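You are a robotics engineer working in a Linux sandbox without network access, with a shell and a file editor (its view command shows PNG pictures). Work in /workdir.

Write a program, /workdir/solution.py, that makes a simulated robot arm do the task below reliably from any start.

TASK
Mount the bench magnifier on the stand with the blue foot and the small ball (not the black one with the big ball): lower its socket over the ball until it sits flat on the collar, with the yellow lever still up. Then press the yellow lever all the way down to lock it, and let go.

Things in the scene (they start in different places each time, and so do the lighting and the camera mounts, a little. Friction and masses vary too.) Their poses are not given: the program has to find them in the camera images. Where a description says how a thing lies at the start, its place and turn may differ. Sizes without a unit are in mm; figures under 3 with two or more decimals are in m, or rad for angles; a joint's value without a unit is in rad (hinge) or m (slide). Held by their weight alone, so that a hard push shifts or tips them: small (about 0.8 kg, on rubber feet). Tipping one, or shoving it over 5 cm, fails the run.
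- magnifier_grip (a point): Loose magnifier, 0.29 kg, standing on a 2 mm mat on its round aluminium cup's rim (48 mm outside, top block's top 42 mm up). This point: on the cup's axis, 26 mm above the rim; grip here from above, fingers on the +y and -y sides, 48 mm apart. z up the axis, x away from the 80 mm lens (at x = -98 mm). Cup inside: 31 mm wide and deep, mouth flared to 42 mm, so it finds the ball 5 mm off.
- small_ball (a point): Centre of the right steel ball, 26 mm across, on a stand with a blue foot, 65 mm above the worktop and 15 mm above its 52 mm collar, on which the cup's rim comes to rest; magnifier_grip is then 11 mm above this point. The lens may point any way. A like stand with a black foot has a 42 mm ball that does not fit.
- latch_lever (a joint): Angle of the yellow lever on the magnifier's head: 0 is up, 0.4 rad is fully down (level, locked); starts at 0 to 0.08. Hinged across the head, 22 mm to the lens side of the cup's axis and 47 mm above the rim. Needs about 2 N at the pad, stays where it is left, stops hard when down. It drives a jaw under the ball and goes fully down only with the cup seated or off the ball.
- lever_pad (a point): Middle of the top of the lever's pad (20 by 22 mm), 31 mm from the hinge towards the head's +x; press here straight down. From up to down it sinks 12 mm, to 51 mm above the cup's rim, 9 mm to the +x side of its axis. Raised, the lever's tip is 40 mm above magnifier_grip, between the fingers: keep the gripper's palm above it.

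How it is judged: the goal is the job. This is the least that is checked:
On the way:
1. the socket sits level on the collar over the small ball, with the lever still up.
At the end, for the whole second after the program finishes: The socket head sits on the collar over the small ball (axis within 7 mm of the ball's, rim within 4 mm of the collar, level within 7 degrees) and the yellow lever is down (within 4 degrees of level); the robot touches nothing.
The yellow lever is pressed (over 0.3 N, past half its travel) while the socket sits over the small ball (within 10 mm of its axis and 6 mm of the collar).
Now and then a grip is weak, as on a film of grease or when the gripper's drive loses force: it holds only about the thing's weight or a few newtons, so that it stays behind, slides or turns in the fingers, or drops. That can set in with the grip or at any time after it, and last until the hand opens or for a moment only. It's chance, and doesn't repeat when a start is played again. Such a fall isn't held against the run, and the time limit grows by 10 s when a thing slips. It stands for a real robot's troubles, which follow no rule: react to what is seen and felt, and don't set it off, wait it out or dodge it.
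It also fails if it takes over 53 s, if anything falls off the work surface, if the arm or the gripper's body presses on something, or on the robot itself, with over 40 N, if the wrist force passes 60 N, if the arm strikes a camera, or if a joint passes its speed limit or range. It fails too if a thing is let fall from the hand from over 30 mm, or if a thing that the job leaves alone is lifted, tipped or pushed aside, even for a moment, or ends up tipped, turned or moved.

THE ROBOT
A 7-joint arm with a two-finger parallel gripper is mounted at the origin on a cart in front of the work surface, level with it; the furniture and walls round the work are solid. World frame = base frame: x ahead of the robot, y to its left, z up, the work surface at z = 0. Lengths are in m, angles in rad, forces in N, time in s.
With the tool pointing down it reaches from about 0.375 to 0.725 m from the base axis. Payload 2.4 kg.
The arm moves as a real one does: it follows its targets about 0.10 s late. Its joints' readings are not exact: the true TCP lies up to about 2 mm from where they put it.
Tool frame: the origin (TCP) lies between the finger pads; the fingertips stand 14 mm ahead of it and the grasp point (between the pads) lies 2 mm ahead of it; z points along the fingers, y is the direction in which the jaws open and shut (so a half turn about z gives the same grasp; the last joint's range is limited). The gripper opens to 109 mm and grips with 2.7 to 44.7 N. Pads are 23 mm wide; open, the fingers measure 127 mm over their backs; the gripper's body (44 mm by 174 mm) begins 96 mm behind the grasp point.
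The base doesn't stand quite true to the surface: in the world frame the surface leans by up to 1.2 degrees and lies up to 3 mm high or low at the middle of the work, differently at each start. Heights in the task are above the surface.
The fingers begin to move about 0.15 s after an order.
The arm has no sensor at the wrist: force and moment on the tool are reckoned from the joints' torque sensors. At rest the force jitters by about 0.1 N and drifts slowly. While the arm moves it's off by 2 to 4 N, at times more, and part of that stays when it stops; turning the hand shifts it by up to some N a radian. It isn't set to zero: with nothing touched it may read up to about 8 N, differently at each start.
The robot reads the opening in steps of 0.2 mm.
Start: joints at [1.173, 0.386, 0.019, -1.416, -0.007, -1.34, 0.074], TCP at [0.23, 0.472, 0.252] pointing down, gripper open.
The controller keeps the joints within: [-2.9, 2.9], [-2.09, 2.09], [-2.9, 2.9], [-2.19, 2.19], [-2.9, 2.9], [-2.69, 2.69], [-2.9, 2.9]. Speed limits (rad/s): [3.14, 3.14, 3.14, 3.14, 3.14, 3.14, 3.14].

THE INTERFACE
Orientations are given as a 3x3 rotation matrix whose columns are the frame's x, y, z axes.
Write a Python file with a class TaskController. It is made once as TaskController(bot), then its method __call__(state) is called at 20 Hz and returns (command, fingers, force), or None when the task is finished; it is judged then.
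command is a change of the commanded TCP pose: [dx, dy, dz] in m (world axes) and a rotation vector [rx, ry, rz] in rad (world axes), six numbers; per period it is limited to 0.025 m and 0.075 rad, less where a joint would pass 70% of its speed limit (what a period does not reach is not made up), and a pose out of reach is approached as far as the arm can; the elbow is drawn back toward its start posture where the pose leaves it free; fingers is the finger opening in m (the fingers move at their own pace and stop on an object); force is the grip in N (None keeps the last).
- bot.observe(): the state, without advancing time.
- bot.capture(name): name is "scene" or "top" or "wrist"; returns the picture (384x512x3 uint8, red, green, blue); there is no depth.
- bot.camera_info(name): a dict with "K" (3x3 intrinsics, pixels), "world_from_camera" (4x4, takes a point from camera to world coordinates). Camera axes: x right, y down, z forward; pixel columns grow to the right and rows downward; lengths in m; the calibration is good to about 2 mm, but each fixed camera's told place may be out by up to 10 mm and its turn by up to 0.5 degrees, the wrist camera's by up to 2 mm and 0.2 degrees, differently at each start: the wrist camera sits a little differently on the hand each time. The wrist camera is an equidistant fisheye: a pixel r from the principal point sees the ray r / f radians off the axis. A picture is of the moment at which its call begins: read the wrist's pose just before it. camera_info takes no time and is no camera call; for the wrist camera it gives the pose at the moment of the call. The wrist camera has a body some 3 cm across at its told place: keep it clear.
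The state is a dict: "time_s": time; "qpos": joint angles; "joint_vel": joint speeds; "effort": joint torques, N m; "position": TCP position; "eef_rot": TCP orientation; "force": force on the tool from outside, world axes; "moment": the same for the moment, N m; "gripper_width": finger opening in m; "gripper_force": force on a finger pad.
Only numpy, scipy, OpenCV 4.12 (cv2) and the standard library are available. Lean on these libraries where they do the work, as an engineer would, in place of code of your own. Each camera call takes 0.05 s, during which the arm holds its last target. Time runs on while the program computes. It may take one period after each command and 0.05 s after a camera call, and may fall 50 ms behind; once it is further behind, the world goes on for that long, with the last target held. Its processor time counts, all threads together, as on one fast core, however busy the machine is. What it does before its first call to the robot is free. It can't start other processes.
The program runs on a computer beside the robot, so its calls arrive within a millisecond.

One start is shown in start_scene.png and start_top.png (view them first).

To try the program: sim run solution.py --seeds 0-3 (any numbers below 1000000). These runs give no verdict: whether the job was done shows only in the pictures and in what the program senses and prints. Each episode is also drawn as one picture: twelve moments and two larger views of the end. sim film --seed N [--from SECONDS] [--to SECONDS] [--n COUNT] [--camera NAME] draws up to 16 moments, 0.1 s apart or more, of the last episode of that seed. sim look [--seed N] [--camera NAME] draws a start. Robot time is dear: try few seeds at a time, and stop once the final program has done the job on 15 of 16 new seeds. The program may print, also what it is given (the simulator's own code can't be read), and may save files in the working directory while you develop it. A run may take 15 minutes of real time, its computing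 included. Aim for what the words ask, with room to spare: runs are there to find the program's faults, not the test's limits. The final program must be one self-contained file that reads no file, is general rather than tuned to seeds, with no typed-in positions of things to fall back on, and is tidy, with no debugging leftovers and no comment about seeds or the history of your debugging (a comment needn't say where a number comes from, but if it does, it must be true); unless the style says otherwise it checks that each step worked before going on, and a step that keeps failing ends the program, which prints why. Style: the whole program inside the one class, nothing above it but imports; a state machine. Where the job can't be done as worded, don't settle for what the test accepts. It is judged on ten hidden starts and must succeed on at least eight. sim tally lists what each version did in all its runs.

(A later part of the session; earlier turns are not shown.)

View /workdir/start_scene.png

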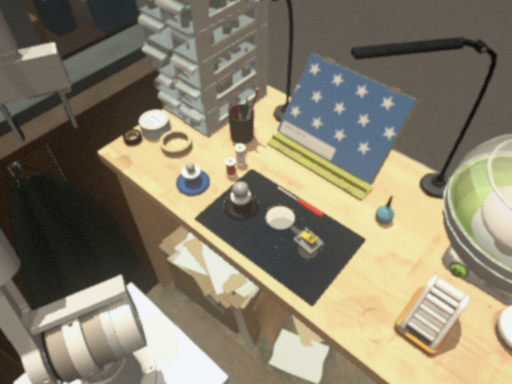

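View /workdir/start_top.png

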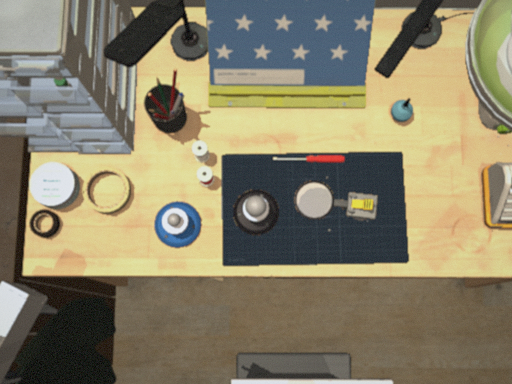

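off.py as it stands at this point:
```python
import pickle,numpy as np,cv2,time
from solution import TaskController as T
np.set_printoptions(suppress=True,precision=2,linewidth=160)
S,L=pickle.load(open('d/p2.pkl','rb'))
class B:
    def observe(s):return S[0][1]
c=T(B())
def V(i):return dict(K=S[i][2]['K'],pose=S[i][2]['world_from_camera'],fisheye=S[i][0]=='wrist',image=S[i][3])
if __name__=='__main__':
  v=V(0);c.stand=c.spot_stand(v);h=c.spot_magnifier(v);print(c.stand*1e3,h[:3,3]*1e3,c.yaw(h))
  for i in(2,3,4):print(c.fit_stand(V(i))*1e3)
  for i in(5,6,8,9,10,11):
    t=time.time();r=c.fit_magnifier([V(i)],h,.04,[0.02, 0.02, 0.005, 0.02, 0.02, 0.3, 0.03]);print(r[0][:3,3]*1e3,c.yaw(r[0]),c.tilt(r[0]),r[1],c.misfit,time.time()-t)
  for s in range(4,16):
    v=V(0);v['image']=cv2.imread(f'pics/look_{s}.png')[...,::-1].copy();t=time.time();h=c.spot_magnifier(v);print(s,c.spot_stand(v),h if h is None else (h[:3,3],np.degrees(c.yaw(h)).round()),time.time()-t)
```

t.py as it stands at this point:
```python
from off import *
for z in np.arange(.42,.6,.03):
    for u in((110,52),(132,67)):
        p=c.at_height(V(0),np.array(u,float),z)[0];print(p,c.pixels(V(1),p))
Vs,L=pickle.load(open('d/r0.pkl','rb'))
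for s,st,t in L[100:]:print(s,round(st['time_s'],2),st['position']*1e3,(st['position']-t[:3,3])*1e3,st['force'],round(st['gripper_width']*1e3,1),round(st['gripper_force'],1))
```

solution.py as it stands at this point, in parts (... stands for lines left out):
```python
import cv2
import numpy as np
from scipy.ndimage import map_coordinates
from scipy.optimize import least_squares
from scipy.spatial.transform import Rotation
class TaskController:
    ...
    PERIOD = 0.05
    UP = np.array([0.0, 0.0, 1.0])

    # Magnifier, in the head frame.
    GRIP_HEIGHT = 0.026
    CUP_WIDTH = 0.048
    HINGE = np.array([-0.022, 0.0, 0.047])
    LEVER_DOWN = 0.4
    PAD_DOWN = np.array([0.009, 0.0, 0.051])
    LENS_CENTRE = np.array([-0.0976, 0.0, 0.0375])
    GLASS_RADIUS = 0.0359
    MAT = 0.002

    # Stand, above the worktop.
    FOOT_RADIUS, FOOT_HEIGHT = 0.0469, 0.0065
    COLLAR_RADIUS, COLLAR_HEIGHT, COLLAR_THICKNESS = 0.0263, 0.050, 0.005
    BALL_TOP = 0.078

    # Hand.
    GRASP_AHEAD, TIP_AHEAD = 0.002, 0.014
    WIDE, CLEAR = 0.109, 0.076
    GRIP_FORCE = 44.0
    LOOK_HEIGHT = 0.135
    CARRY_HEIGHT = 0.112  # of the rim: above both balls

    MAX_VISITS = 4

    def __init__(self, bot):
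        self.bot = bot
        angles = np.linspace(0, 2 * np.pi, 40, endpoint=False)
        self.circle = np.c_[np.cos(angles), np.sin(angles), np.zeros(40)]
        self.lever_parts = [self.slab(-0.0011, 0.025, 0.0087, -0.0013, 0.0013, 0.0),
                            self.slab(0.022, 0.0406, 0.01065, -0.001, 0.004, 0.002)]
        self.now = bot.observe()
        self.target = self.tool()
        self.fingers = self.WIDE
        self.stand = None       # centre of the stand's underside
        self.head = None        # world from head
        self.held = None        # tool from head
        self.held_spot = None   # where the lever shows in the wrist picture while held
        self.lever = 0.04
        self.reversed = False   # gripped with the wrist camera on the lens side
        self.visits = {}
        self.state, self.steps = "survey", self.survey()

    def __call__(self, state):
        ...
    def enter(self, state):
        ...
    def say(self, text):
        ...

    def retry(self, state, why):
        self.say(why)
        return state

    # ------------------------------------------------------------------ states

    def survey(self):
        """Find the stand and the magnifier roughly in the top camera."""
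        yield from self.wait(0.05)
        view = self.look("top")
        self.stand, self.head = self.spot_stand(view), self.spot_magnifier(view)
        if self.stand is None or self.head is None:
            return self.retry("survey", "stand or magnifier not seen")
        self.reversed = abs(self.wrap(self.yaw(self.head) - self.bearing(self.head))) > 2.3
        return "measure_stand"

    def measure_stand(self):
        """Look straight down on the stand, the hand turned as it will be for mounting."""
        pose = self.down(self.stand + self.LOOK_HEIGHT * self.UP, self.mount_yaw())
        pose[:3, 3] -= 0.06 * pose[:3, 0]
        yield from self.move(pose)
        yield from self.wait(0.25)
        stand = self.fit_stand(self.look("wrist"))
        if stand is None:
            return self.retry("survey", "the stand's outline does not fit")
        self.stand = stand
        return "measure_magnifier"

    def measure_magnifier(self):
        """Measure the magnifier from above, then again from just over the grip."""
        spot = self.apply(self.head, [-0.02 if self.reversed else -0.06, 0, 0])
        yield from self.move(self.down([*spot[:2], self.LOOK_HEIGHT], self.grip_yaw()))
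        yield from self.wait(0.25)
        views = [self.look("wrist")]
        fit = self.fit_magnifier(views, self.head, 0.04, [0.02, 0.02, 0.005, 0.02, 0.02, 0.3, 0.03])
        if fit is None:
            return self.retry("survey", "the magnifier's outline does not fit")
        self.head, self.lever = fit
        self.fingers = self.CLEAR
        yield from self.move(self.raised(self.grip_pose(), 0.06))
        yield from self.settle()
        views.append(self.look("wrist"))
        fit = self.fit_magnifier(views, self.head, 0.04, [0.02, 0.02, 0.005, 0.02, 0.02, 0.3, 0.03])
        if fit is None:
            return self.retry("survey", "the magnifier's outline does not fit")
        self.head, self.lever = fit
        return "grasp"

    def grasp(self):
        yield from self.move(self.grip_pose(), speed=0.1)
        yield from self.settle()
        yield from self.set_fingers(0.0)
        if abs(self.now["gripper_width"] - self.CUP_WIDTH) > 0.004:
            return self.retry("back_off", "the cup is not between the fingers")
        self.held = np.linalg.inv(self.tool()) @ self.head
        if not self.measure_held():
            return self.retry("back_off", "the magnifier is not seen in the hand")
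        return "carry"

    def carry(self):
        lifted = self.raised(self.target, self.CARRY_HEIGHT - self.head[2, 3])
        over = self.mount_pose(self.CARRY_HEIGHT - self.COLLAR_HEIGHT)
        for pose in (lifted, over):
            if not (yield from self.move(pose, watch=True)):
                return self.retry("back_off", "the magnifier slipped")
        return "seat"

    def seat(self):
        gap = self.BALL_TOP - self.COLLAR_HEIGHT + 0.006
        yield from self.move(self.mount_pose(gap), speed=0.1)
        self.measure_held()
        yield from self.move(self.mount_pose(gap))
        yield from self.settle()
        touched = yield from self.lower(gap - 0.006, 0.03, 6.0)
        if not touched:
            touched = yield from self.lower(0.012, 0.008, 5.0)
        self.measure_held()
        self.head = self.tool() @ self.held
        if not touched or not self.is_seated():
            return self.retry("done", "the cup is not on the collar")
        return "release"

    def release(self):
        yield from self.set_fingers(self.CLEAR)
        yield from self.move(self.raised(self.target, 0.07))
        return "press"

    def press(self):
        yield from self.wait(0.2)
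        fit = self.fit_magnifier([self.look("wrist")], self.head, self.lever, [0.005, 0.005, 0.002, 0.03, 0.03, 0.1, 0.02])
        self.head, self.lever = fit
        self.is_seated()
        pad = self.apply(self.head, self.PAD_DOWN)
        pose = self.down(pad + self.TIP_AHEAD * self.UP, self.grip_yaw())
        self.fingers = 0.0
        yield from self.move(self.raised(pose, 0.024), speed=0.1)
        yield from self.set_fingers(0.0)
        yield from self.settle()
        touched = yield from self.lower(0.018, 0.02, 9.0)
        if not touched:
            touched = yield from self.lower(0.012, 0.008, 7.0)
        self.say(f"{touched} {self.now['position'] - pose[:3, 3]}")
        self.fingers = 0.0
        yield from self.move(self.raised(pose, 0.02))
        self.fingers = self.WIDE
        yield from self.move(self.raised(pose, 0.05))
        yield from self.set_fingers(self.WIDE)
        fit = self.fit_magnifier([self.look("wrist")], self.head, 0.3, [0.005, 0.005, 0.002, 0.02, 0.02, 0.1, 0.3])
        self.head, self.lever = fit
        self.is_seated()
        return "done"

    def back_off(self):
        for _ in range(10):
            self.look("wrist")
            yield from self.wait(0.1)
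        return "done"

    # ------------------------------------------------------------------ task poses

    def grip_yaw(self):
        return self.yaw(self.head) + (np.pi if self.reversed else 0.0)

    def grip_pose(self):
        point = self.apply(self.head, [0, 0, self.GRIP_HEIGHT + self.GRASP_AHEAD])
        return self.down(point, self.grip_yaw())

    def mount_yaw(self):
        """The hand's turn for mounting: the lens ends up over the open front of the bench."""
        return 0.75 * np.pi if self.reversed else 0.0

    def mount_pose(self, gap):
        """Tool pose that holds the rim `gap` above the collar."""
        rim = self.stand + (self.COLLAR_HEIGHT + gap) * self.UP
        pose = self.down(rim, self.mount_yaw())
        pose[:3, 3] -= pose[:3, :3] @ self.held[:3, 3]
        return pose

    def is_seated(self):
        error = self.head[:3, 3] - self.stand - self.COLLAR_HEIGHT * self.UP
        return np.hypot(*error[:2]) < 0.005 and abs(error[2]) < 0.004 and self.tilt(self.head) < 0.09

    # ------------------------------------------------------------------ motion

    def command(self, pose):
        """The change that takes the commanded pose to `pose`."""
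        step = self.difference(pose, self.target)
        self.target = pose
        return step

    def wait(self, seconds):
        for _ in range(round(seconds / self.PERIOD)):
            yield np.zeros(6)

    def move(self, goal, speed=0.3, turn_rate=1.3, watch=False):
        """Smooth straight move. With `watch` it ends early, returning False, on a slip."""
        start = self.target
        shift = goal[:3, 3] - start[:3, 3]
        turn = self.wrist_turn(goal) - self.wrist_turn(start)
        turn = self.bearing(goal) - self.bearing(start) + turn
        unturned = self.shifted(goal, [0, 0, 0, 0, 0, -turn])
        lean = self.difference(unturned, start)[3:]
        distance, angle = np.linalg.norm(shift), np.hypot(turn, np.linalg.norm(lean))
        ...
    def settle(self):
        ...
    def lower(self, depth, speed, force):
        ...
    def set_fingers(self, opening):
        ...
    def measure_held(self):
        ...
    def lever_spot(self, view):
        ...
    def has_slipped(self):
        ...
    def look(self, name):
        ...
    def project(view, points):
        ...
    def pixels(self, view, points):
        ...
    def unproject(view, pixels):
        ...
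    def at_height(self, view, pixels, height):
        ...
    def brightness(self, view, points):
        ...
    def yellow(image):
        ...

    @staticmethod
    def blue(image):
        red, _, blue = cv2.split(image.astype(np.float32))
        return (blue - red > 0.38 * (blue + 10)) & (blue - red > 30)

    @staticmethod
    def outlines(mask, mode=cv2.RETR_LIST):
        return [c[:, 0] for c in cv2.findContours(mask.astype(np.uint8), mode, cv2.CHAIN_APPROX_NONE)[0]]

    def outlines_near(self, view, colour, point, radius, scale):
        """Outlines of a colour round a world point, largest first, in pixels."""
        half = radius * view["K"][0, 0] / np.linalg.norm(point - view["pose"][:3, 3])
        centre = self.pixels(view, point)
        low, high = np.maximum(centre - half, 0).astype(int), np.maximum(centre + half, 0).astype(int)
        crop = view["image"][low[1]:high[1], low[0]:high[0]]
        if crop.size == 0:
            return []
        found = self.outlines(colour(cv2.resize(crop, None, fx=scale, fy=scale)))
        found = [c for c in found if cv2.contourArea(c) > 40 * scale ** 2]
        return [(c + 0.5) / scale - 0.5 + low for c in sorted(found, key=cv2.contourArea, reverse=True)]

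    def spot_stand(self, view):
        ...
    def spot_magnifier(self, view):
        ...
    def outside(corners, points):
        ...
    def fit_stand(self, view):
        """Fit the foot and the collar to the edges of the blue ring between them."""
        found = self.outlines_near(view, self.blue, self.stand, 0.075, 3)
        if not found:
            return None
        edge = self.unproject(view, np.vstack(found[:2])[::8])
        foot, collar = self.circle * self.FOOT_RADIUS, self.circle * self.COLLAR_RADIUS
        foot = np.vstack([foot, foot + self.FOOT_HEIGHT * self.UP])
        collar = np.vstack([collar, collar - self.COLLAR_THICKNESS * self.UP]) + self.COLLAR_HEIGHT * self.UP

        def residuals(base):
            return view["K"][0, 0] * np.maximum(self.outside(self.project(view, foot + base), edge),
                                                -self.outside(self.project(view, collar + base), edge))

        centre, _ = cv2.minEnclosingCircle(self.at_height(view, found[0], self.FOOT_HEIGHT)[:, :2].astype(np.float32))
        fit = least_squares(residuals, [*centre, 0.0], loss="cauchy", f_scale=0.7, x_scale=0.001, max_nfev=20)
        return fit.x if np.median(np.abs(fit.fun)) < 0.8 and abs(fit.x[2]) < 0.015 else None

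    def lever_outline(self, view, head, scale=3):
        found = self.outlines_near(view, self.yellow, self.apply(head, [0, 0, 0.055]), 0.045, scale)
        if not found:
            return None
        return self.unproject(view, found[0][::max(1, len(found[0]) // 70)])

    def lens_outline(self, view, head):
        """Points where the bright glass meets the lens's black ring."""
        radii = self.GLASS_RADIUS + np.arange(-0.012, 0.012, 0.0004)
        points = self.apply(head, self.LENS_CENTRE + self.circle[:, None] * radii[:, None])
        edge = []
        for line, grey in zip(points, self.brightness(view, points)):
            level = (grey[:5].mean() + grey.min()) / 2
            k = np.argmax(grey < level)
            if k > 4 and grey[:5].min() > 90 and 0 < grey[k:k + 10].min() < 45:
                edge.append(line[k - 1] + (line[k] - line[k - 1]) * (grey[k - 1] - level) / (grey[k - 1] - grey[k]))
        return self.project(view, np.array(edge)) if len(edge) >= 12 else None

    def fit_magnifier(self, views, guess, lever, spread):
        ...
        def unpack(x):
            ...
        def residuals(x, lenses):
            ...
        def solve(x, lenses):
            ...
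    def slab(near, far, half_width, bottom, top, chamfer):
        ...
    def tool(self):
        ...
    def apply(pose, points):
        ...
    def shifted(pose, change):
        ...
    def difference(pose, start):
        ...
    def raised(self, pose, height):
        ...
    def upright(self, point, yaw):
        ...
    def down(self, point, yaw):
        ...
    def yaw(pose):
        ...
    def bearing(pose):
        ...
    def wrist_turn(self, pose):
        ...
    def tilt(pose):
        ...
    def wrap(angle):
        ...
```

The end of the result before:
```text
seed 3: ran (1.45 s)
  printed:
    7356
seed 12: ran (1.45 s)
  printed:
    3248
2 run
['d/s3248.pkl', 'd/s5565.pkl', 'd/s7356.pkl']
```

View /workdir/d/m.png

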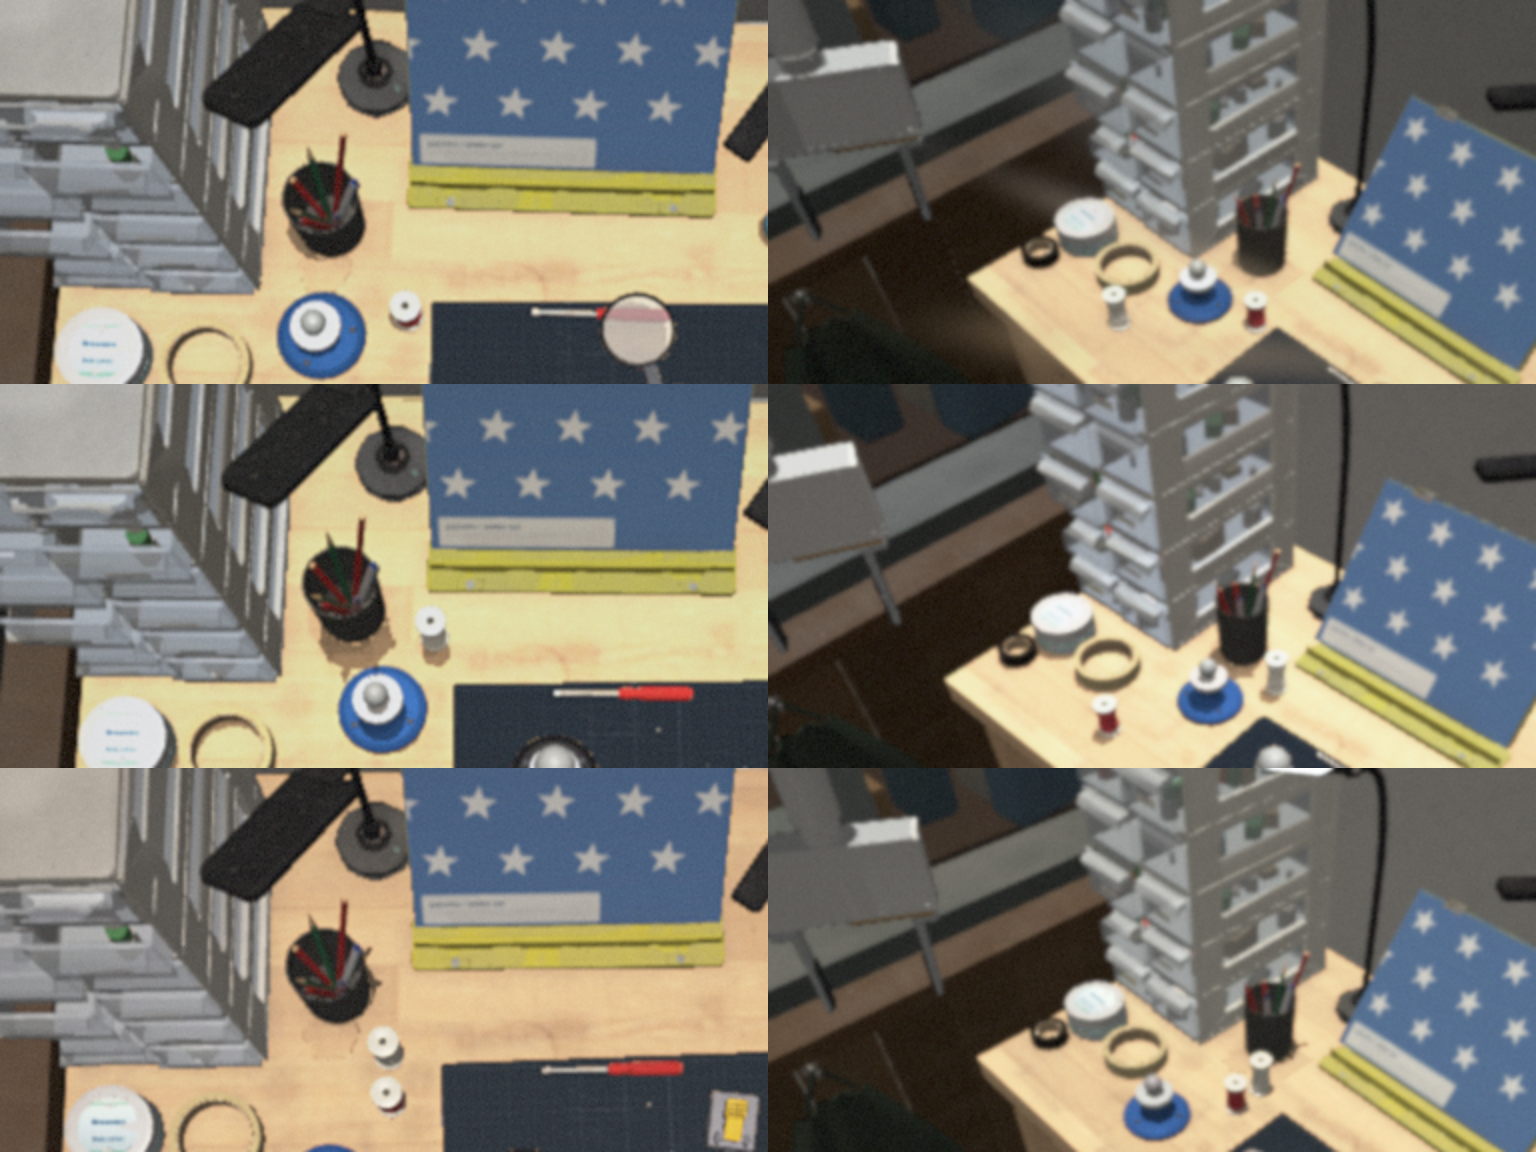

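```bash
cd /workdir; cat > t.py <<'E'
from off import *
for n,lt,rt,rs,cab in((3248,(252,126),(738,150),(1490,97),(258,290)),(5565,(270,505-384),(756,520-384),(1480,468-384),(278,678-384)),(7356,(250,900-768),(746,900-768),(1500,888-768),(266,1064-768))):
    st,d=pickle.load(open(f'd/s{n}.pkl','rb'))
    W={k:dict(K=d[k][0]['K'],pose=d[k][0]['world_from_camera'],fisheye=False,image=d[k][1]) for k in d}
    print(n,'stand',c.spot_stand(W['top'])*1e3,'mag',c.spot_magnifier(W['top'])[:3,3]*1e3,'cab',c.at_height(W['top'],np.array(cab)/2,0)*1e3)
    for z in(.44,.48,.52):
        p=c.at_height(W['top'],np.array(rt)/2,z)[0];q=c.at_height(W['top'],np.array(lt)/2,z)[0];print('  R',p*1e3,c.pixels(W['scene'],p)*2+[768,0],rs,'L',q*1e3,c.pixels(W['scene'],q)*2+[768,0])
    if n==7356:
      for z in(.4,.44,.48,.52,.56):q=c.at_height(W['top'],np.array([350,25])/2,z)[0];print(q*1e3,c.pixels(W['scene'],q)*2+[768,0])
E
python3 t.py
```

```text
3248 stand [563.93 305.27   0.  ] mag [475.07 -55.61   2.  ] cab [[612.8 376.3   0. ]]
  R [608.93 -67.23 440.  ] [1493.86  133.84] (1490, 97) L [618.13 300.11 440.  ] [1216.15  -15.7 ]
  R [592.8  -60.47 480.  ] [1487.07   97.43] (1490, 97) L [601.61 291.51 480.  ] [1209.08  -46.34]
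  R [576.67 -53.7  520.  ] [1479.56   57.14] (1490, 97) L [585.1  282.92 520.  ] [1201.27  -80.16]
5565 stand [585.64 261.12   0.  ] mag [ 464.1  -104.11    2.  ] cab [[619.87 374.14   0.  ]]
  R [630.68 -67.03 440.  ] [1494.33  116.93] (1480, 84) L [640.09 298.28 440.  ] [1205.95  -13.82]
  R [615.11 -60.23 480.  ] [1486.97   80.55] (1480, 84) L [624.13 289.82 480.  ] [1198.43  -44.42]
  R [599.54 -53.42 520.  ] [1478.83   40.33] (1480, 84) L [608.16 281.36 520.  ] [1190.13  -78.16]
7356 stand [470.18 293.32   0.  ] mag [ 530.97 -125.95    2.  ] cab [[606.61 362.54   0.  ]]
  R [610.54 -83.82 440.  ] [1521.23  155.41] (1500, 120) L [616.26 286.15 440.  ] [1241.84    8.85]
  R [594.81 -77.18 480.  ] [1516.08  118.25] (1500, 120) L [600.29 277.19 480.  ] [1236.67  -21.77]
  R [579.08 -70.54 520.  ] [1510.4   77.3] (1500, 120) L [584.32 268.24 520.  ] [1230.99  -55.45]
[720.41 218.32 400.  ] [1348.05   37.15]
[700.87 212.47 440.  ] [1343.7    9.4]
[681.34 206.62 480.  ] [1338.93  -21.  ]
[661.8  200.78 520.  ] [1333.68  -54.44]
[642.27 194.93 560.  ] [1327.88  -91.41]
```

```bash
cd /workdir; cat > ed.py <<'E'
s=open('solution.py').read()
a=s.index('    def survey(self):');b=s.index('    # ------------------------------------------------------------------ motion')
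s=s[:a]+'''    def survey(self):
        """Find the stand and the magnifier roughly in the top camera."""
        self.fingers = self.WIDE
        yield from self.wait(0.05)
        view = self.look("top")
        self.stand, self.head = self.spot_stand(view), self.spot_magnifier(view)
        if self.stand is None or self.head is None:
            return self.retry("withdraw", "stand or magnifier not seen")
        self.reversed = abs(self.wrap(self.yaw(self.head) - self.bearing(self.head))) > 2.3
        return "measure_stand"

    def measure_stand(self):
        """Look down on the stand, the hand turned as it will be for mounting."""
        pose = self.raised(self.mounted() @ self.nominal_grip(), 0.055)
        if not self.reversed:
            pose[0, 3] -= 0.05
        yield from self.move(pose)
        yield from self.wait(0.25)
        stand = self.fit_stand(self.look("wrist"))
        if stand is None:
            return self.retry("withdraw", "the stand's outline does not fit")
        self.stand = stand
        return "measure_magnifier"

    def measure_magnifier(self):
        """Measure the magnifier from above, then again from just over the grip."""
        spread = [0.02, 0.02, 0.005, 0.02, 0.02, 0.3, 0.03]
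        spot = self.apply(self.head, [-0.02 if self.reversed else -0.06, 0, 0])
        yaw = self.yaw(self.head @ self.nominal_grip())
        yield from self.move(self.clear_of_lamps(self.down([*spot[:2], self.LOOK_HEIGHT], yaw)))
        yield from self.wait(0.25)
        views = [self.look("wrist")]
        fit = self.fit_magnifier(views, self.head, 0.04, spread)
        if fit is None:
            return self.retry("withdraw", "the magnifier's outline does not fit")
        self.head, self.lever = fit
        self.fingers = self.CLEAR
        yield from self.move(self.raised(self.head @ self.nominal_grip(), 0.05))
        yield from self.settle()
        views.append(self.look("wrist"))
        fit = self.fit_magnifier(views, self.head, 0.04, spread)
        if fit is None:
            return self.retry("withdraw", "the magnifier's outline does not fit")
        self.head, self.lever = fit
        return "grasp"

    def grasp(self):
        yield from self.move(self.head @ self.nominal_grip(), speed=0.1)
        yield from self.settle()
        yield from self.set_fingers(0.0)
        if abs(self.now["gripper_width"] - self.CUP_WIDTH) > 0.004:
            return self.retry("withdraw", "the cup is not between the fingers")
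        self.held = np.linalg.inv(self.tool()) @ self.head
        if not self.measure_held():
            return self.retry("withdraw", "the magnifier is not seen in the hand")
        return "carry"

    def carry(self):
        lifted = self.clear_of_lamps(self.holding(self.raised(self.head, self.CARRY_HEIGHT)))
        over = self.holding(self.mounted(self.CARRY_HEIGHT - self.COLLAR_HEIGHT))
        for pose in (lifted, over):
            if not (yield from self.move(pose, watch=True)):
                return self.retry("back_off", "the magnifier slipped")
        return "seat"

    def seat(self):
        gap = self.BALL_TOP - self.COLLAR_HEIGHT + 0.006
        yield from self.move(self.holding(self.mounted(gap)), speed=0.1)
        self.measure_held()
        yield from self.move(self.holding(self.mounted(gap)))
        yield from self.settle()
        touched = yield from self.lower(gap - 0.006, 0.03, 6.0)
        if not touched:
            touched = yield from self.lower(0.012, 0.008, 5.0)
        self.measure_held()
        self.head = self.tool() @ self.held
        if not touched or not self.is_seated():
            return self.retry("done", "the cup is not on the collar")
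        return "release"

    def release(self):
        yield from self.set_fingers(self.CLEAR)
        yield from self.move(self.raised(self.target, 0.06))
        return "press"

    def press(self):
        yield from self.wait(0.2)
        fit = self.fit_magnifier([self.look("wrist")], self.head, self.lever, [0.005, 0.005, 0.002, 0.02, 0.02, 0.1, 0.02])
        self.head, self.lever = fit
        self.is_seated()
        pose = self.head @ self.nominal_grip()
        pose[:3, 3] = self.apply(self.head, self.PAD_DOWN) - self.TIP_AHEAD * pose[:3, 2]
        self.fingers = 0.0
        yield from self.move(self.raised(pose, 0.024), speed=0.1)
        yield from self.set_fingers(0.0)
        yield from self.settle()
        touched = yield from self.lower(0.018, 0.02, 9.0)
        if not touched:
            touched = yield from self.lower(0.012, 0.008, 7.0)
        self.say(f"{touched} {(self.now['position'] - pose[:3, 3])*1e3}")
        yield from self.move(self.raised(self.target, 0.004), speed=0.012)
        yield from self.move(self.raised(pose, 0.03))
        yield from self.set_fingers(self.CLEAR)
        fit = self.fit_magnifier([self.look("wrist")], self.head, 0.3, [0.005, 0.005, 0.002, 0.01, 0.01, 0.1, 0.3])
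        self.head, self.lever = fit
        self.is_seated()
        return "done"

    def back_off(self):
        for _ in range(8):
            self.look("wrist")
            self.look("scene")
            yield from self.wait(0.1)
        return "done"

    def withdraw(self):
        """Open the hand and take the arm out of the top camera's way."""
        yield from self.set_fingers(self.CLEAR)
        height = self.LOOK_HEIGHT + 0.02 - self.target[2, 3]
        yield from self.move(self.clear_of_lamps(self.raised(self.target, height)))
        yield from self.move(self.home)
        return "survey"

    # ------------------------------------------------------------------ task poses

    def mounted(self, gap=0.0):
        """Head pose with the rim `gap` above the collar and the lens toward the bench's open front."""
        yaw = -0.55 if self.reversed else 0.0
        return self.upright(self.stand + (self.COLLAR_HEIGHT + gap) * self.UP, yaw)

    def nominal_grip(self):
        """Head from tool. For a far stand the hand leans toward the lens, away from the lamps."""
        lean = max(0.0, self.stand[0] - self.WRIST_LIMIT) / (self.WRIST_BEHIND * self.mounted()[0, 0])
        grip = self.down([0, 0, self.GRIP_HEIGHT], np.pi if self.reversed else 0.0)
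        grip = self.shifted(grip, [0, 0, 0, 0, -min(lean, 0.25), 0])
        grip[:3, 3] -= self.GRASP_AHEAD * grip[:3, 2]
        return grip

    def holding(self, head):
        """Tool pose that brings the held magnifier to the pose `head`."""
        return head @ np.linalg.inv(self.held)

    def clear_of_lamps(self, pose):
        """The tool pose, leant back as far as it takes to keep the wrist from under the lamps."""
        excess = self.apply(pose, [0, 0, -self.WRIST_BEHIND])[0] - self.WRIST_LIMIT
        return self.shifted(pose, [0, 0, 0, 0, -max(0.0, excess) / self.WRIST_BEHIND, 0])

    def is_seated(self):
        error = self.head[:3, 3] - self.mounted()[:3, 3]
        return np.hypot(*error[:2]) < 0.005 and abs(error[2]) < 0.004 and self.tilt(self.head) < 0.09

'''+s[b:]
s=s.replace("    LOOK_HEIGHT = 0.135\n","    WRIST_BEHIND = 0.335\n    WRIST_LIMIT = 0.535   # x beyond which the raised wrist nears the desk lamps' heads\n    LOOK_HEIGHT = 0.135\n")
s=s.replace("self.target = self.tool()\n        self.fingers","self.home = self.target = self.tool()\n        self.fingers")
s=s.replace("PAD_DOWN = np.array([0.009,","PAD_DOWN = np.array([0.011,")
a=s.index("        found = self.outlines_near(view, self.yellow");b=s.index("    def lens_outline")
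s=s[:a]+'''        middle = self.apply(head, [-0.004, 0, 0.056])
        expected = self.pixels(view, middle)
        found = self.outlines_near(view, self.yellow, middle, 0.05, scale)
        if not found:
            return None
        outline = min(found, key=lambda c: np.linalg.norm(c - expected, axis=1).mean())
        return self.unproject(view, outline[::max(1, len(outline) // 70)])

'''+s[b:]
s=s.replace("""        found = [c for c in found if cv2.contourArea(c) > 40 * scale ** 2]""","""        found = [c for c in found if cv2.contourArea(c) > 150 * scale ** 2]""")
s=s.replace("def outlines(mask, mode=cv2.RETR_LIST):","def outlines(mask):").replace("np.uint8), mode,","np.uint8), cv2.RETR_LIST,")
s=s.replace("found = self.outlines(colour(cv2.resize(crop, None, fx=scale, fy=scale)))","found = self.outlines(colour(cv2.resize(crop, None, fx=scale, fy=scale)))")
open('solution.py','w').write(s)
E
python3 ed.py; cat > t.py <<'E'
from off import *
Vs,L=pickle.load(open('d/r0.pkl','rb'))
O=[]
for s,st,v,n in Vs[1::2][:12]:
    im=v['image'][...,::-1].copy()
    for o in c.outlines(c.yellow(v['image'])):im[o[:,1],o[:,0]]=(0,0,255)
    O.append(im)
cv2.imwrite('d/m.png',np.vstack([np.hstack(O[k:k+3]) for k in range(0,12,3)]))
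E
python3 t.py
```

View /workdir/d/m.png

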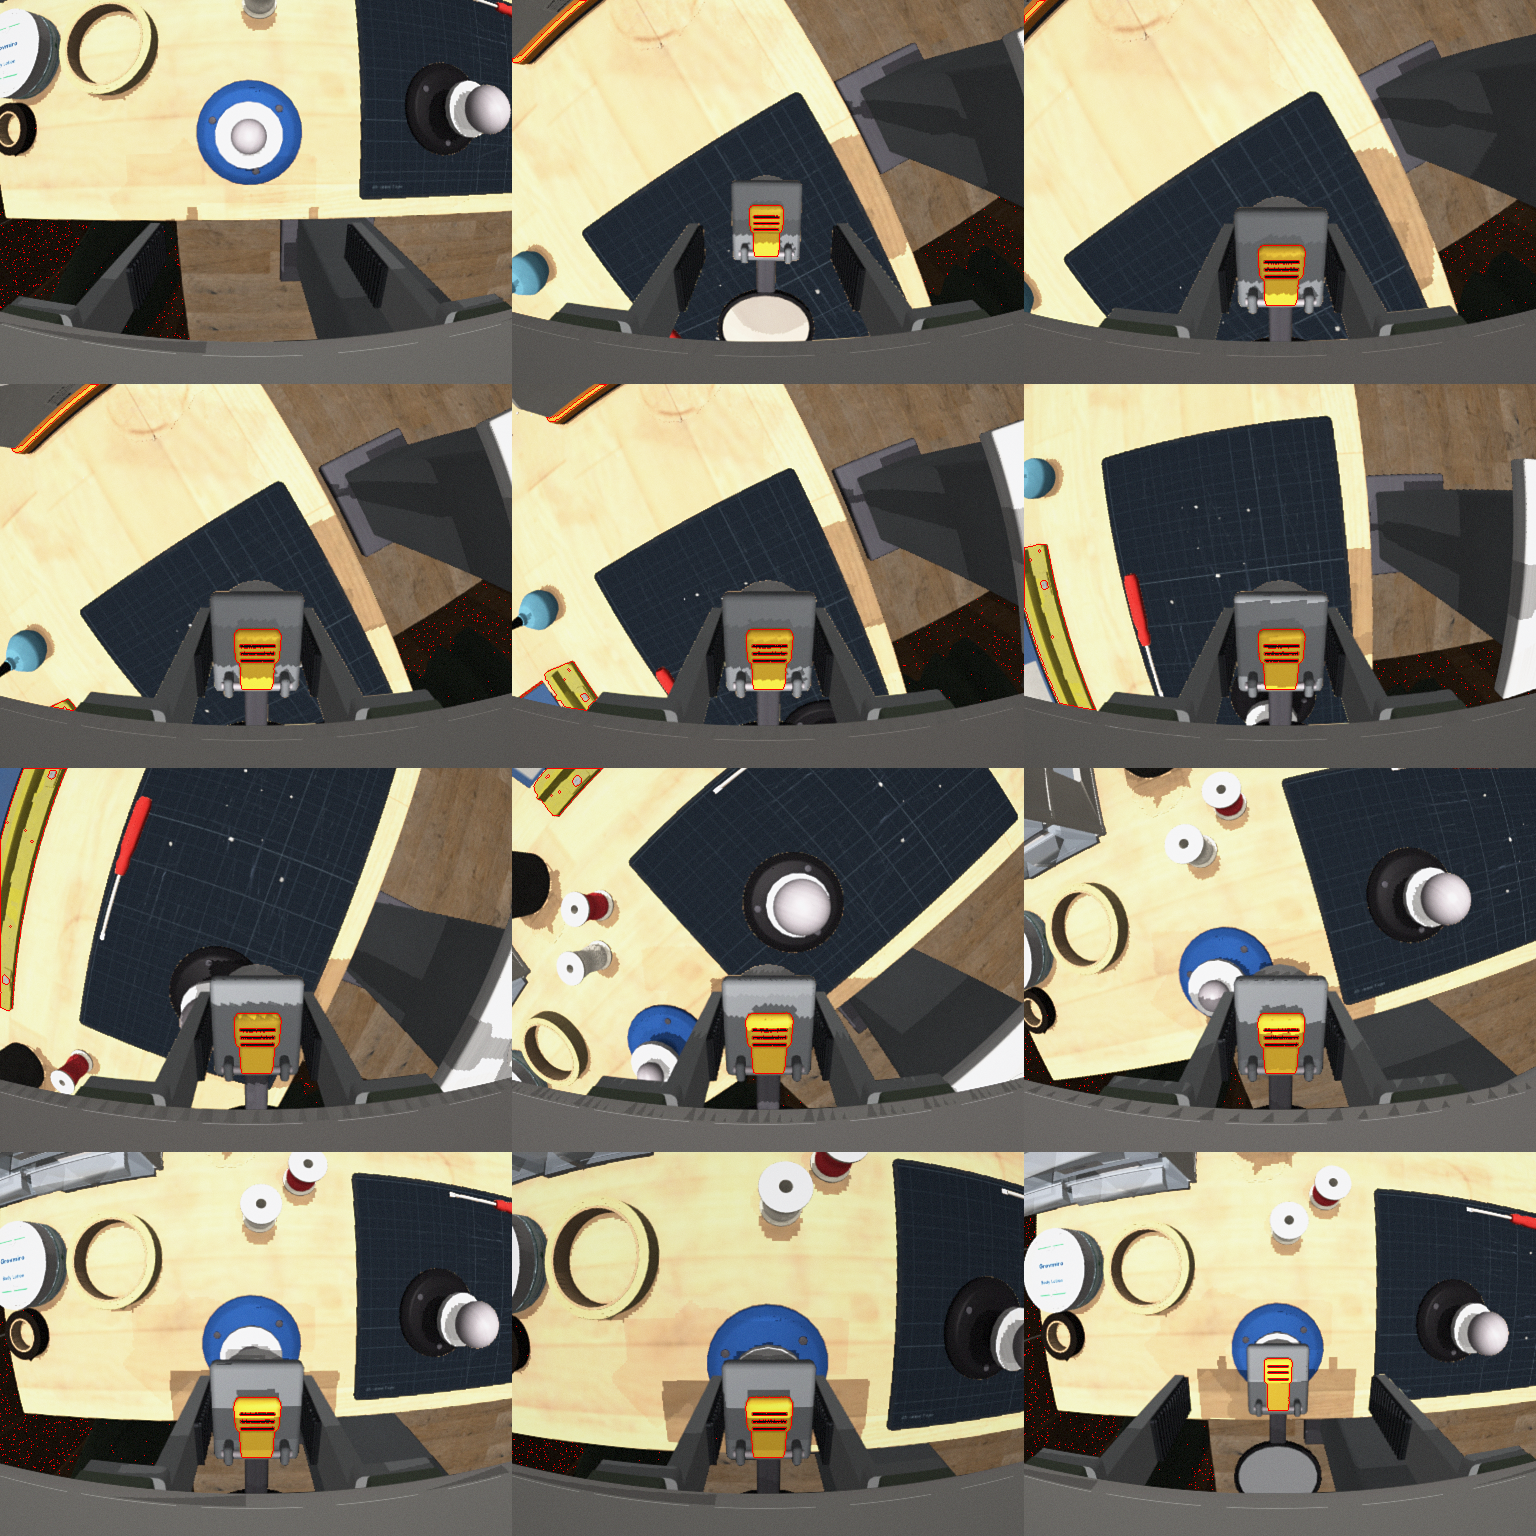

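```bash
cd /workdir; cat > ed.py <<'E'
s=open('solution.py').read()
s=s.replace("def outlines(mask):","def outlines(mask, mode=cv2.RETR_EXTERNAL):").replace("np.uint8), cv2.RETR_LIST,","np.uint8), mode,")
s=s.replace("point, radius, scale):","point, radius, scale, mode=cv2.RETR_EXTERNAL):").replace("fx=scale, fy=scale)))","fx=scale, fy=scale)), mode)")
s=s.replace("self.stand, 0.075, 3)","self.stand, 0.075, 3, cv2.RETR_LIST)")
s=s.replace("grey[:5].min() > 90 and 0 < grey[k:k + 10].min() < 45","grey[:5].min() > 75 and 0 < grey[k:k + 10].min() < 45")
open('solution.py','w').write(s)
E
python3 ed.py; rm d/r0.pkl; cat solution.py wrap.txt > dev.py; sim run dev.py --seeds 0,5,9,12,13
```

```text
seed 0: ran (20.5 s)
  peaks (forces smoothed over 0.04 s; joint_speed as a share of its limit): {'wrist_N': 10.69, 'joint_speed': 0.34}
  printed:
    rec 6092
      0.1 -> measure_stand
       stand [444.94 277.81   0.  ] [436.1  275.77   3.12] 0.012
      1.8 -> measure_magnifier
       fit [469.28 -26.53   1.68] [9.57 0.05 0.2 ] lever 0.048 mis 0.21 t 0.036 in tool [ 50.39  -4.91 133.63]
       fit [469.19 -26.38   1.83] [ 9.65 -0.    0.32] lever 0.070 mis 0.24 t 0.080 in tool [-0.   -0.49 77.99]
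      5.0 -> grasp
       fit [469.6  -27.81   1.99] [ 9.24 -0.22  0.33] lever 0.070 mis 0.39 t 0.040 in tool [ 0.77  1.5  27.57]
      6.8 -> carry
      9.6 -> seat
       fit [437.16 275.98  89.55] [ 0.1  -0.09 -0.02] lever 0.070 mis 0.29 t 0.028 in tool [ 1.67  1.51 29.14]
       fit [435.82 275.73  54.08] [ 0.09 -0.05  0.03] lever 0.070 mis 0.29 t 0.035 in tool [ 1.47  1.52 29.33]
       seated True [-0.28 -0.03  0.96] 0.1
      12.4 -> release
      13.7 -> press
       fit [435.65 275.56  53.44] [0.16 0.01 0.17] lever 0.069 mis 0.28 t 0.020 in tool [ 2.16  1.89 90.59]
       seated True [-0.46 -0.2   0.33] 0.2
    [ 17.2 s] press: True [ 0.77 -1.12  0.77]
       fit [433.54 275.04  54.12] [-0.26  0.16  0.19] lever 0.436 mis 0.25 t 0.035 in tool [-13.29   0.22  94.51]
       seated True [-2.57 -0.73  1.01] 0.2
      19.1 -> done
seed 5: ran (25.85 s)
  peaks (forces smoothed over 0.04 s; joint_speed as a share of its limit): {'wrist_N': 8.72, 'joint_speed': 0.49}
  printed:
    rec 9649
      0.1 -> measure_stand
       stand [542.15 284.65   0.  ] [542.38 288.49  -1.96] 0.028
      2.3 -> measure_magnifier
       fit [ 493.81 -131.74   -6.3 ] [135.15  -0.58   0.01] lever 0.045 mis 0.27 t 0.044 in tool [-19.17   1.27 142.61]
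       fit [ 493.77 -131.02   -5.23] [135.15  -1.39  -0.25] lever 0.047 mis 0.45 t 0.048 in tool [ 1.35 -0.14 77.82]
      7.8 -> grasp
       fit [ 492.64 -131.79   -6.38] [135.19  -0.94  -0.27] lever 0.047 mis 0.34 t 0.052 in tool [ 0.74  1.41 29.17]
      9.4 -> carry
      15.3 -> seat
       fit [542.63 288.51  86.02] [-31.53   0.3   -0.04] lever 0.047 mis 0.38 t 0.056 in tool [ 1.01  1.31 29.67]
       fit [542.17 288.03  48.46] [-31.52   0.17  -0.05] lever 0.047 mis 0.41 t 0.040 in tool [ 1.09  1.3  29.64]
       seated True [-0.2  -0.46  0.42] 0.2
      18.4 -> release
      19.6 -> press
       fit [542.67 287.36  49.17] [-31.53   0.05   0.06] lever 0.050 mis 0.40 t 0.032 in tool [ 2.73  0.58 88.32]
       seated True [ 0.29 -1.12  1.13] 0.1
    [ 22.6 s] press: True [ 0.79 -0.72  2.99]
       fit [539.16 288.21  49.08] [-30.55   0.04   0.1 ] lever 0.431 mis 0.26 t 0.036 in tool [17.74 -0.77 95.27]
       seated True [-3.21 -0.27  1.04] 0.1
      24.5 -> done
seed 9: ran (21.8 s)
  peaks (forces smoothed over 0.04 s; joint_speed as a share of its limit): {'wrist_N': 9.81, 'joint_speed': 0.19}
  printed:
    rec 8034
      0.1 -> measure_stand
       stand [585.64 261.12   0.  ] [575.01 257.27  -7.77] 0.012
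      2.4 -> measure_magnifier
       fit [ 450.71 -108.68   -0.64] [-37.54   0.87  -0.36] lever 0.061 mis 0.31 t 0.054 in tool [ 48.95  12.33 136.07]
       fit [ 450.61 -108.72    0.6 ] [-37.71   0.78  -0.75] lever 0.077 mis 0.52 t 0.039 in tool [-8.75 -0.11 76.29]
      5.8 -> grasp
       fit [ 448.22 -108.42   -0.04] [-38.02   2.09  -0.75] lever 0.077 mis 0.33 t 0.057 in tool [-5.33  1.55 28.16]
      7.5 -> carry
      11.0 -> seat
       fit [574.82 257.32  79.27] [-0.03  0.23 -0.01] lever 0.077 mis 0.28 t 0.020 in tool [-6.03  1.57 29.02]
       fit [575.13 257.8   43.01] [0.04 0.4  0.05] lever 0.077 mis 0.29 t 0.016 in tool [-6.54  1.54 29.21]
       seated True [0.12 0.53 0.77] 0.4
      14.2 -> release
      15.4 -> press
       fit [575.95 257.6   41.86] [-0.21  1.58 -0.12] lever 0.086 mis 0.31 t 0.047 in tool [-14.42   2.4   90.67]
       seated True [ 0.94  0.33 -0.37] 1.6
    [ 18.6 s] press: True [ 1.04 -1.71  5.47]
       fit [570.92 257.18  41.86] [-2.39  1.53 -0.17] lever 0.471 mis 0.22 t 0.032 in tool [-24.49   0.    92.58]
       seated True [-4.09 -0.09 -0.37] 1.5
      20.4 -> done
seed 12: stopped at 1.92 s: the arm or the gripper's body pressed on something with over 40 N (gripper body/arm wrist3 on drawer_tower_c39) (1.92 s)
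  peaks (forces smoothed over 0.04 s; joint_speed as a share of its limit): {'wrist_N': 36.9, 'joint_speed': 0.49}
  printed:
    rec 3248
      0.1 -> measure_stand
seed 13: ran (22.3 s)
  peaks (forces smoothed over 0.04 s; joint_speed as a share of its limit): {'wrist_N': 9.25, 'joint_speed': 0.54}
  printed:
    rec 8865
      0.1 -> measure_stand
       stand [537.89 272.88   0.  ] [527.31 265.29  -1.2 ] 0.03
      2.1 -> measure_magnifier
       fit [ 567.33 -147.24   -2.3 ] [93.57  0.18 -0.17] lever 0.051 mis 0.26 t 0.038 in tool [ 57.61 -26.33 136.61]
       fit [ 567.24 -147.68   -2.06] [93.7   0.47 -0.04] lever 0.064 mis 0.29 t 0.044 in tool [-0.35 -0.72 77.58]
      6.2 -> grasp
       fit [ 568.89 -148.98   -2.38] [93.25  1.33 -0.02] lever 0.064 mis 0.34 t 0.032 in tool [-1.76  2.01 28.1 ]
      7.8 -> carry
      11.3 -> seat
       fit [527.15 265.72  86.42] [ 0.29 -0.03 -0.04] lever 0.064 mis 0.30 t 0.036 in tool [-1.94  2.18 28.38]
       fit [527.44 265.52  48.44] [-0.17  0.39  0.06] lever 0.064 mis 0.29 t 0.019 in tool [-2.25  2.18 28.41]
       seated True [ 0.13  0.23 -0.36] 0.4
      14.4 -> release
      15.7 -> press
       fit [529.01 265.48  47.8 ] [-0.49  1.08 -0.  ] lever 0.074 mis 0.26 t 0.044 in tool [-1.11  2.1  90.18]
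       seated True [ 1.7   0.19 -1.01] 1.1
    [ 19.1 s] press: True [-0.17 -0.24  2.34]
       fit [523.7  264.96  47.81] [-0.61  1.2   0.02] lever 0.454 mis 0.25 t 0.032 in tool [-15.57   0.4   95.58]
       seated True [-3.61 -0.33 -0.99] 1.2
      20.9 -> done
seed 0 drawn, picture: /workdir/pics/film_15_0.png
seed 5 drawn, picture: /workdir/pics/film_15_5.png
seed 9 drawn, picture: /workdir/pics/film_15_9.png
seed 12 drawn, picture: /workdir/pics/film_15_12.png
seed 13 drawn, picture: /workdir/pics/film_15_13.png
5 run
```

View /workdir/pics/film_15_12.png

View /workdir/pics/film_15_5.png

```bash
cd /workdir; cat > t.py <<'E'
from off import *
for n in(6092,9649,8034,8865):
  Vs,L=pickle.load(open(f'd/r{n}.pkl','rb'))
  print(n,[(round(st['time_s'],2),round(st['gripper_force'])) for s,st,t in L if s in('carry','seat') and st['gripper_force']<42], max(abs(st['qpos'][6]) for s,st,t in L))
  if n==8034:
    for s,st,t in L:
      if s=='press' and 17<st['time_s']<19.5:print(round(st['time_s'],2),st['position']*1e3,(st['position']-t[:3,3])*1e3,st['force'])
E
python3 t.py
```

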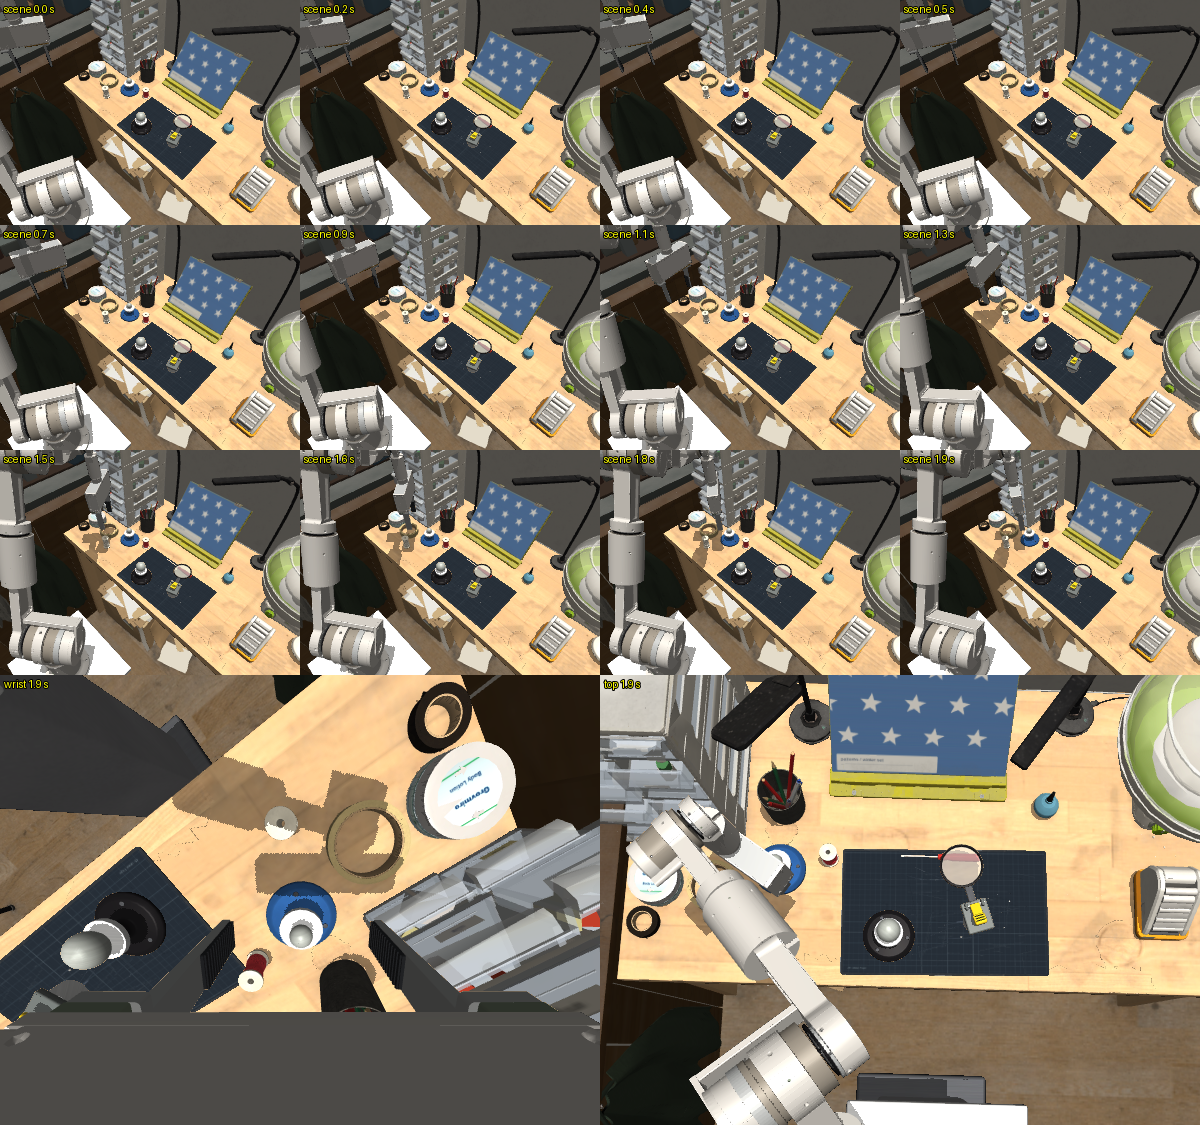

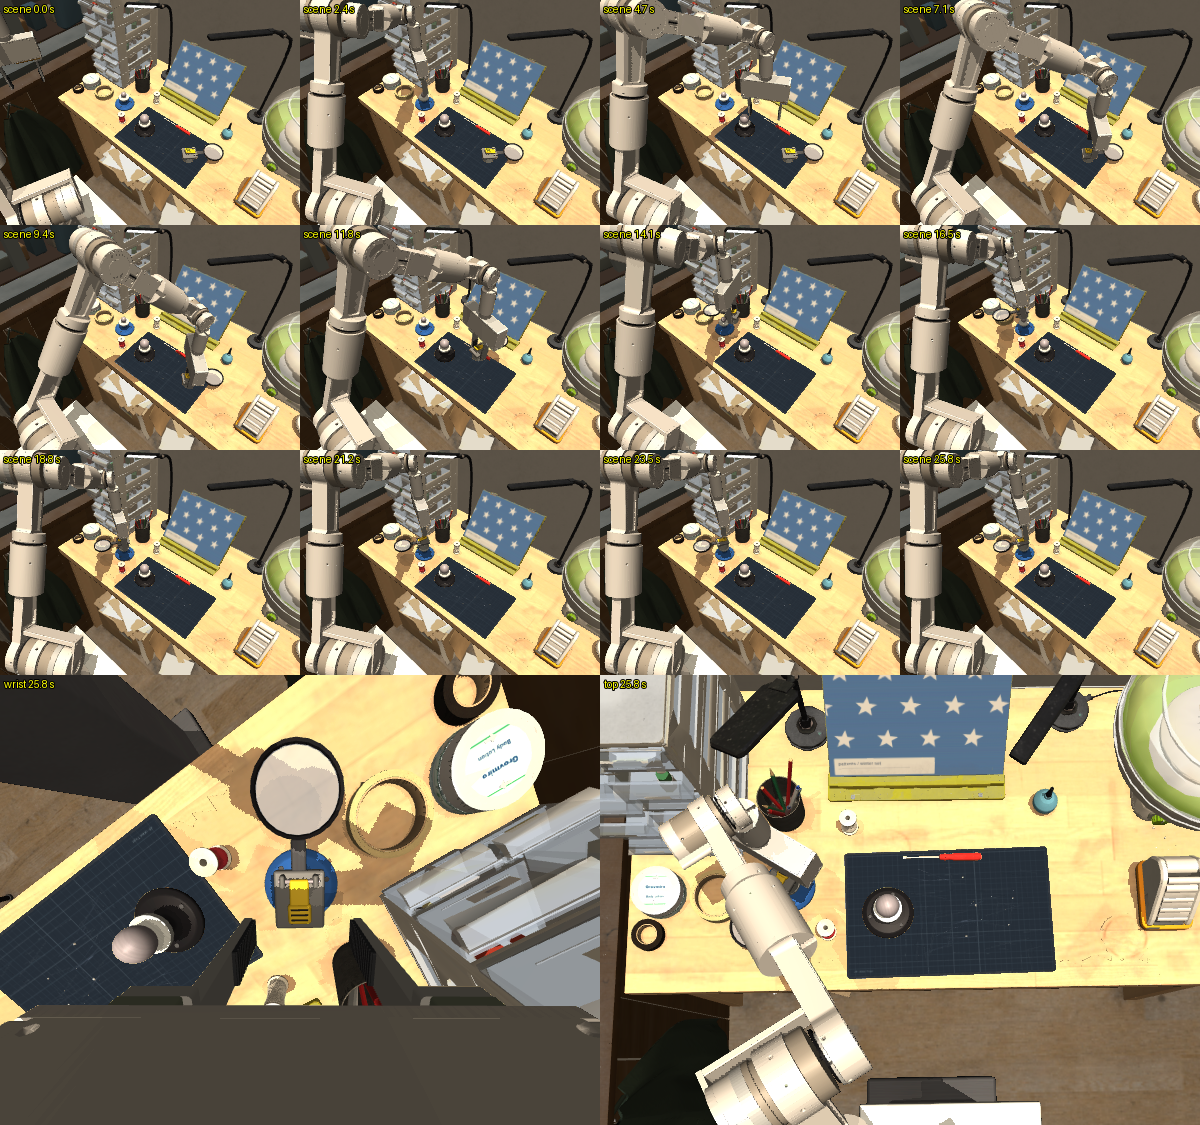

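```text
6092 [(6.85, 6), (6.9, 5), (6.95, 5)] 0.6256514961331077
9649 [] 2.012393100994807
8034 [] 0.6301803351608347
17.05 [587.54 257.98 131.16] [0.48 0.28 0.67] [-3.42 -3.05 -0.76]
17.1 [587.55 257.93 131.09] [0.49 0.24 0.61] [-3.45 -3.25 -0.79]
17.15 [587.54 257.88 131.  ] [0.48 0.19 0.52] [-3.36 -3.35 -0.85]
17.2 [587.57 257.85 131.  ] [0.51 0.16 0.52] [-3.36 -3.   -1.03]
17.25 [587.57 257.8  130.99] [0.51 0.11 1.5 ] [-3.44 -3.09 -1.04]
17.3 [587.57 257.75 130.93] [0.51 0.06 2.45] [-3.32 -3.09 -0.93]
17.35 [587.64 257.78 130.68] [0.58 0.09 3.19] [-3.33 -3.07 -0.67]
17.4 [587.71 257.72 129.94] [0.65 0.03 3.46] [-2.62 -2.42  0.07]
17.45 [587.61 257.57 128.82] [ 0.54 -0.13  3.34] [-2.35 -2.45  0.83]
17.5 [587.48 257.41 127.67] [ 0.42 -0.28  3.19] [-2.79 -2.36  1.09]
17.55 [587.38 257.35 126.54] [ 0.32 -0.35  3.06] [-3.03 -2.22  0.91]
17.6 [587.33 257.23 125.43] [ 0.27 -0.47  2.95] [-3.29 -2.34  0.79]
17.65 [587.3  257.09 124.37] [ 0.24 -0.6   2.88] [-3.28 -2.25  0.6 ]
17.7 [587.43 257.04 123.45] [ 0.36 -0.65  2.97] [-2.58 -1.88  2.44]
17.75 [587.68 257.09 122.73] [ 0.62 -0.6   3.25] [-2.25 -1.94  2.77]
17.8 [588.   257.02 121.85] [ 0.93 -0.67  3.36] [-3.1  -1.74  2.83]
17.85 [588.38 257.   120.86] [ 1.32 -0.69  3.38] [-3.22 -2.26  1.4 ]
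17.9 [588.71 256.99 119.78] [ 1.65 -0.7   3.3 ] [-3.53 -2.21  1.23]
17.95 [588.91 256.89 118.75] [ 1.85 -0.81  3.26] [-1.95 -1.32  1.59]
18.0 [588.77 256.63 117.74] [ 1.71 -1.06  3.26] [-1.75 -1.47  2.53]
18.05 [588.57 256.37 116.63] [ 1.51 -1.32  3.14] [-1.17 -2.09  2.15]
18.1 [588.39 256.12 115.51] [ 1.33 -1.58  3.03] [-1.92 -1.61  1.46]
18.15 [588.39 256.02 114.5 ] [ 1.33 -1.67  2.42] [-1.87 -1.85  2.03]
18.2 [588.44 255.97 113.65] [ 1.38 -1.72  1.96] [-1.82 -1.49  2.75]
18.25 [588.27 255.97 112.89] [ 1.2  -1.72  1.6 ] [-1.56 -2.23  1.85]
18.3 [588.02 255.98 112.27] [ 0.96 -1.71  1.39] [-1.69 -2.24  3.18]
18.35 [588.05 255.97 112.2 ] [ 0.99 -1.72  1.72] [-1.97 -2.55  4.51]
18.4 [588.11 255.98 112.13] [ 1.05 -1.71  2.05] [-2.48 -3.    6.12]
18.45 [588.08 256.02 112.09] [ 1.02 -1.67  2.4 ] [-2.67 -2.73  7.16]
18.5 [588.09 256.01 112.01] [ 1.03 -1.68  2.72] [-2.67 -2.32  7.82]
18.55 [588.11 256.01 111.98] [ 1.05 -1.68  0.  ] [-2.53 -2.18  9.04]
18.6 [588.11 255.98 111.95] [ 1.04 -1.71 -0.12] [-2.52 -2.03  9.29]
18.65 [588.11 256.   111.97] [ 1.05 -1.69 -0.36] [-2.5  -1.94  8.95]
18.7 [588.09 256.02 111.96] [ 1.03 -1.68 -0.76] [-2.5  -1.99  8.92]
18.75 [588.05 255.95 111.98] [ 0.99 -1.74 -1.21] [-1.93 -1.6   8.98]
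18.8 [588.02 255.94 112.02] [ 0.96 -1.75 -1.69] [-1.46 -1.04  7.93]
18.85 [588.   255.94 112.05] [ 0.94 -1.75 -2.2 ] [-1.06 -1.19  6.66]
18.9 [587.96 255.95 112.12] [ 0.9  -1.75 -2.66] [-0.78 -1.23  5.45]
18.95 [587.67 255.88 112.15] [ 0.61 -1.81 -3.1 ] [-0.72 -1.64  4.55]
19.0 [587.23 255.84 112.17] [ 0.17 -1.85 -3.46] [-0.47 -1.89  3.97]
19.05 [586.76 255.81 112.19] [-0.31 -1.88 -3.7 ] [-0.6  -2.72  3.53]
19.1 [586.18 255.98 112.23] [-0.88 -1.71 -3.76] [-1.03 -3.19  2.61]
19.15 [585.65 256.16 112.31] [-1.41 -1.53 -4.81] [-1.36 -3.    1.15]
19.2 [585.24 256.18 112.39] [-1.82 -1.51 -7.66] [-1.13 -1.54 -0.89]
19.25 [583.59 255.51 112.82] [ -3.47  -2.18 -11.23] [-3.79 -3.14 -2.95]
19.3 [583.97 255.87 114.69] [ -3.09  -1.82 -13.72] [-1.84 -2.62 -2.62]
19.35 [584.45 256.32 118.2 ] [ -2.61  -1.38 -14.22] [-2.59 -0.83 -1.86]
19.4 [585.   256.88 122.74] [ -2.06  -0.81 -12.61] [-2.68 -2.46 -2.48]
19.45 [585.45 257.37 127.44] [-1.61 -0.32 -9.04] [-3.31 -2.    0.41]
8865 [] 1.8598416618481775
```

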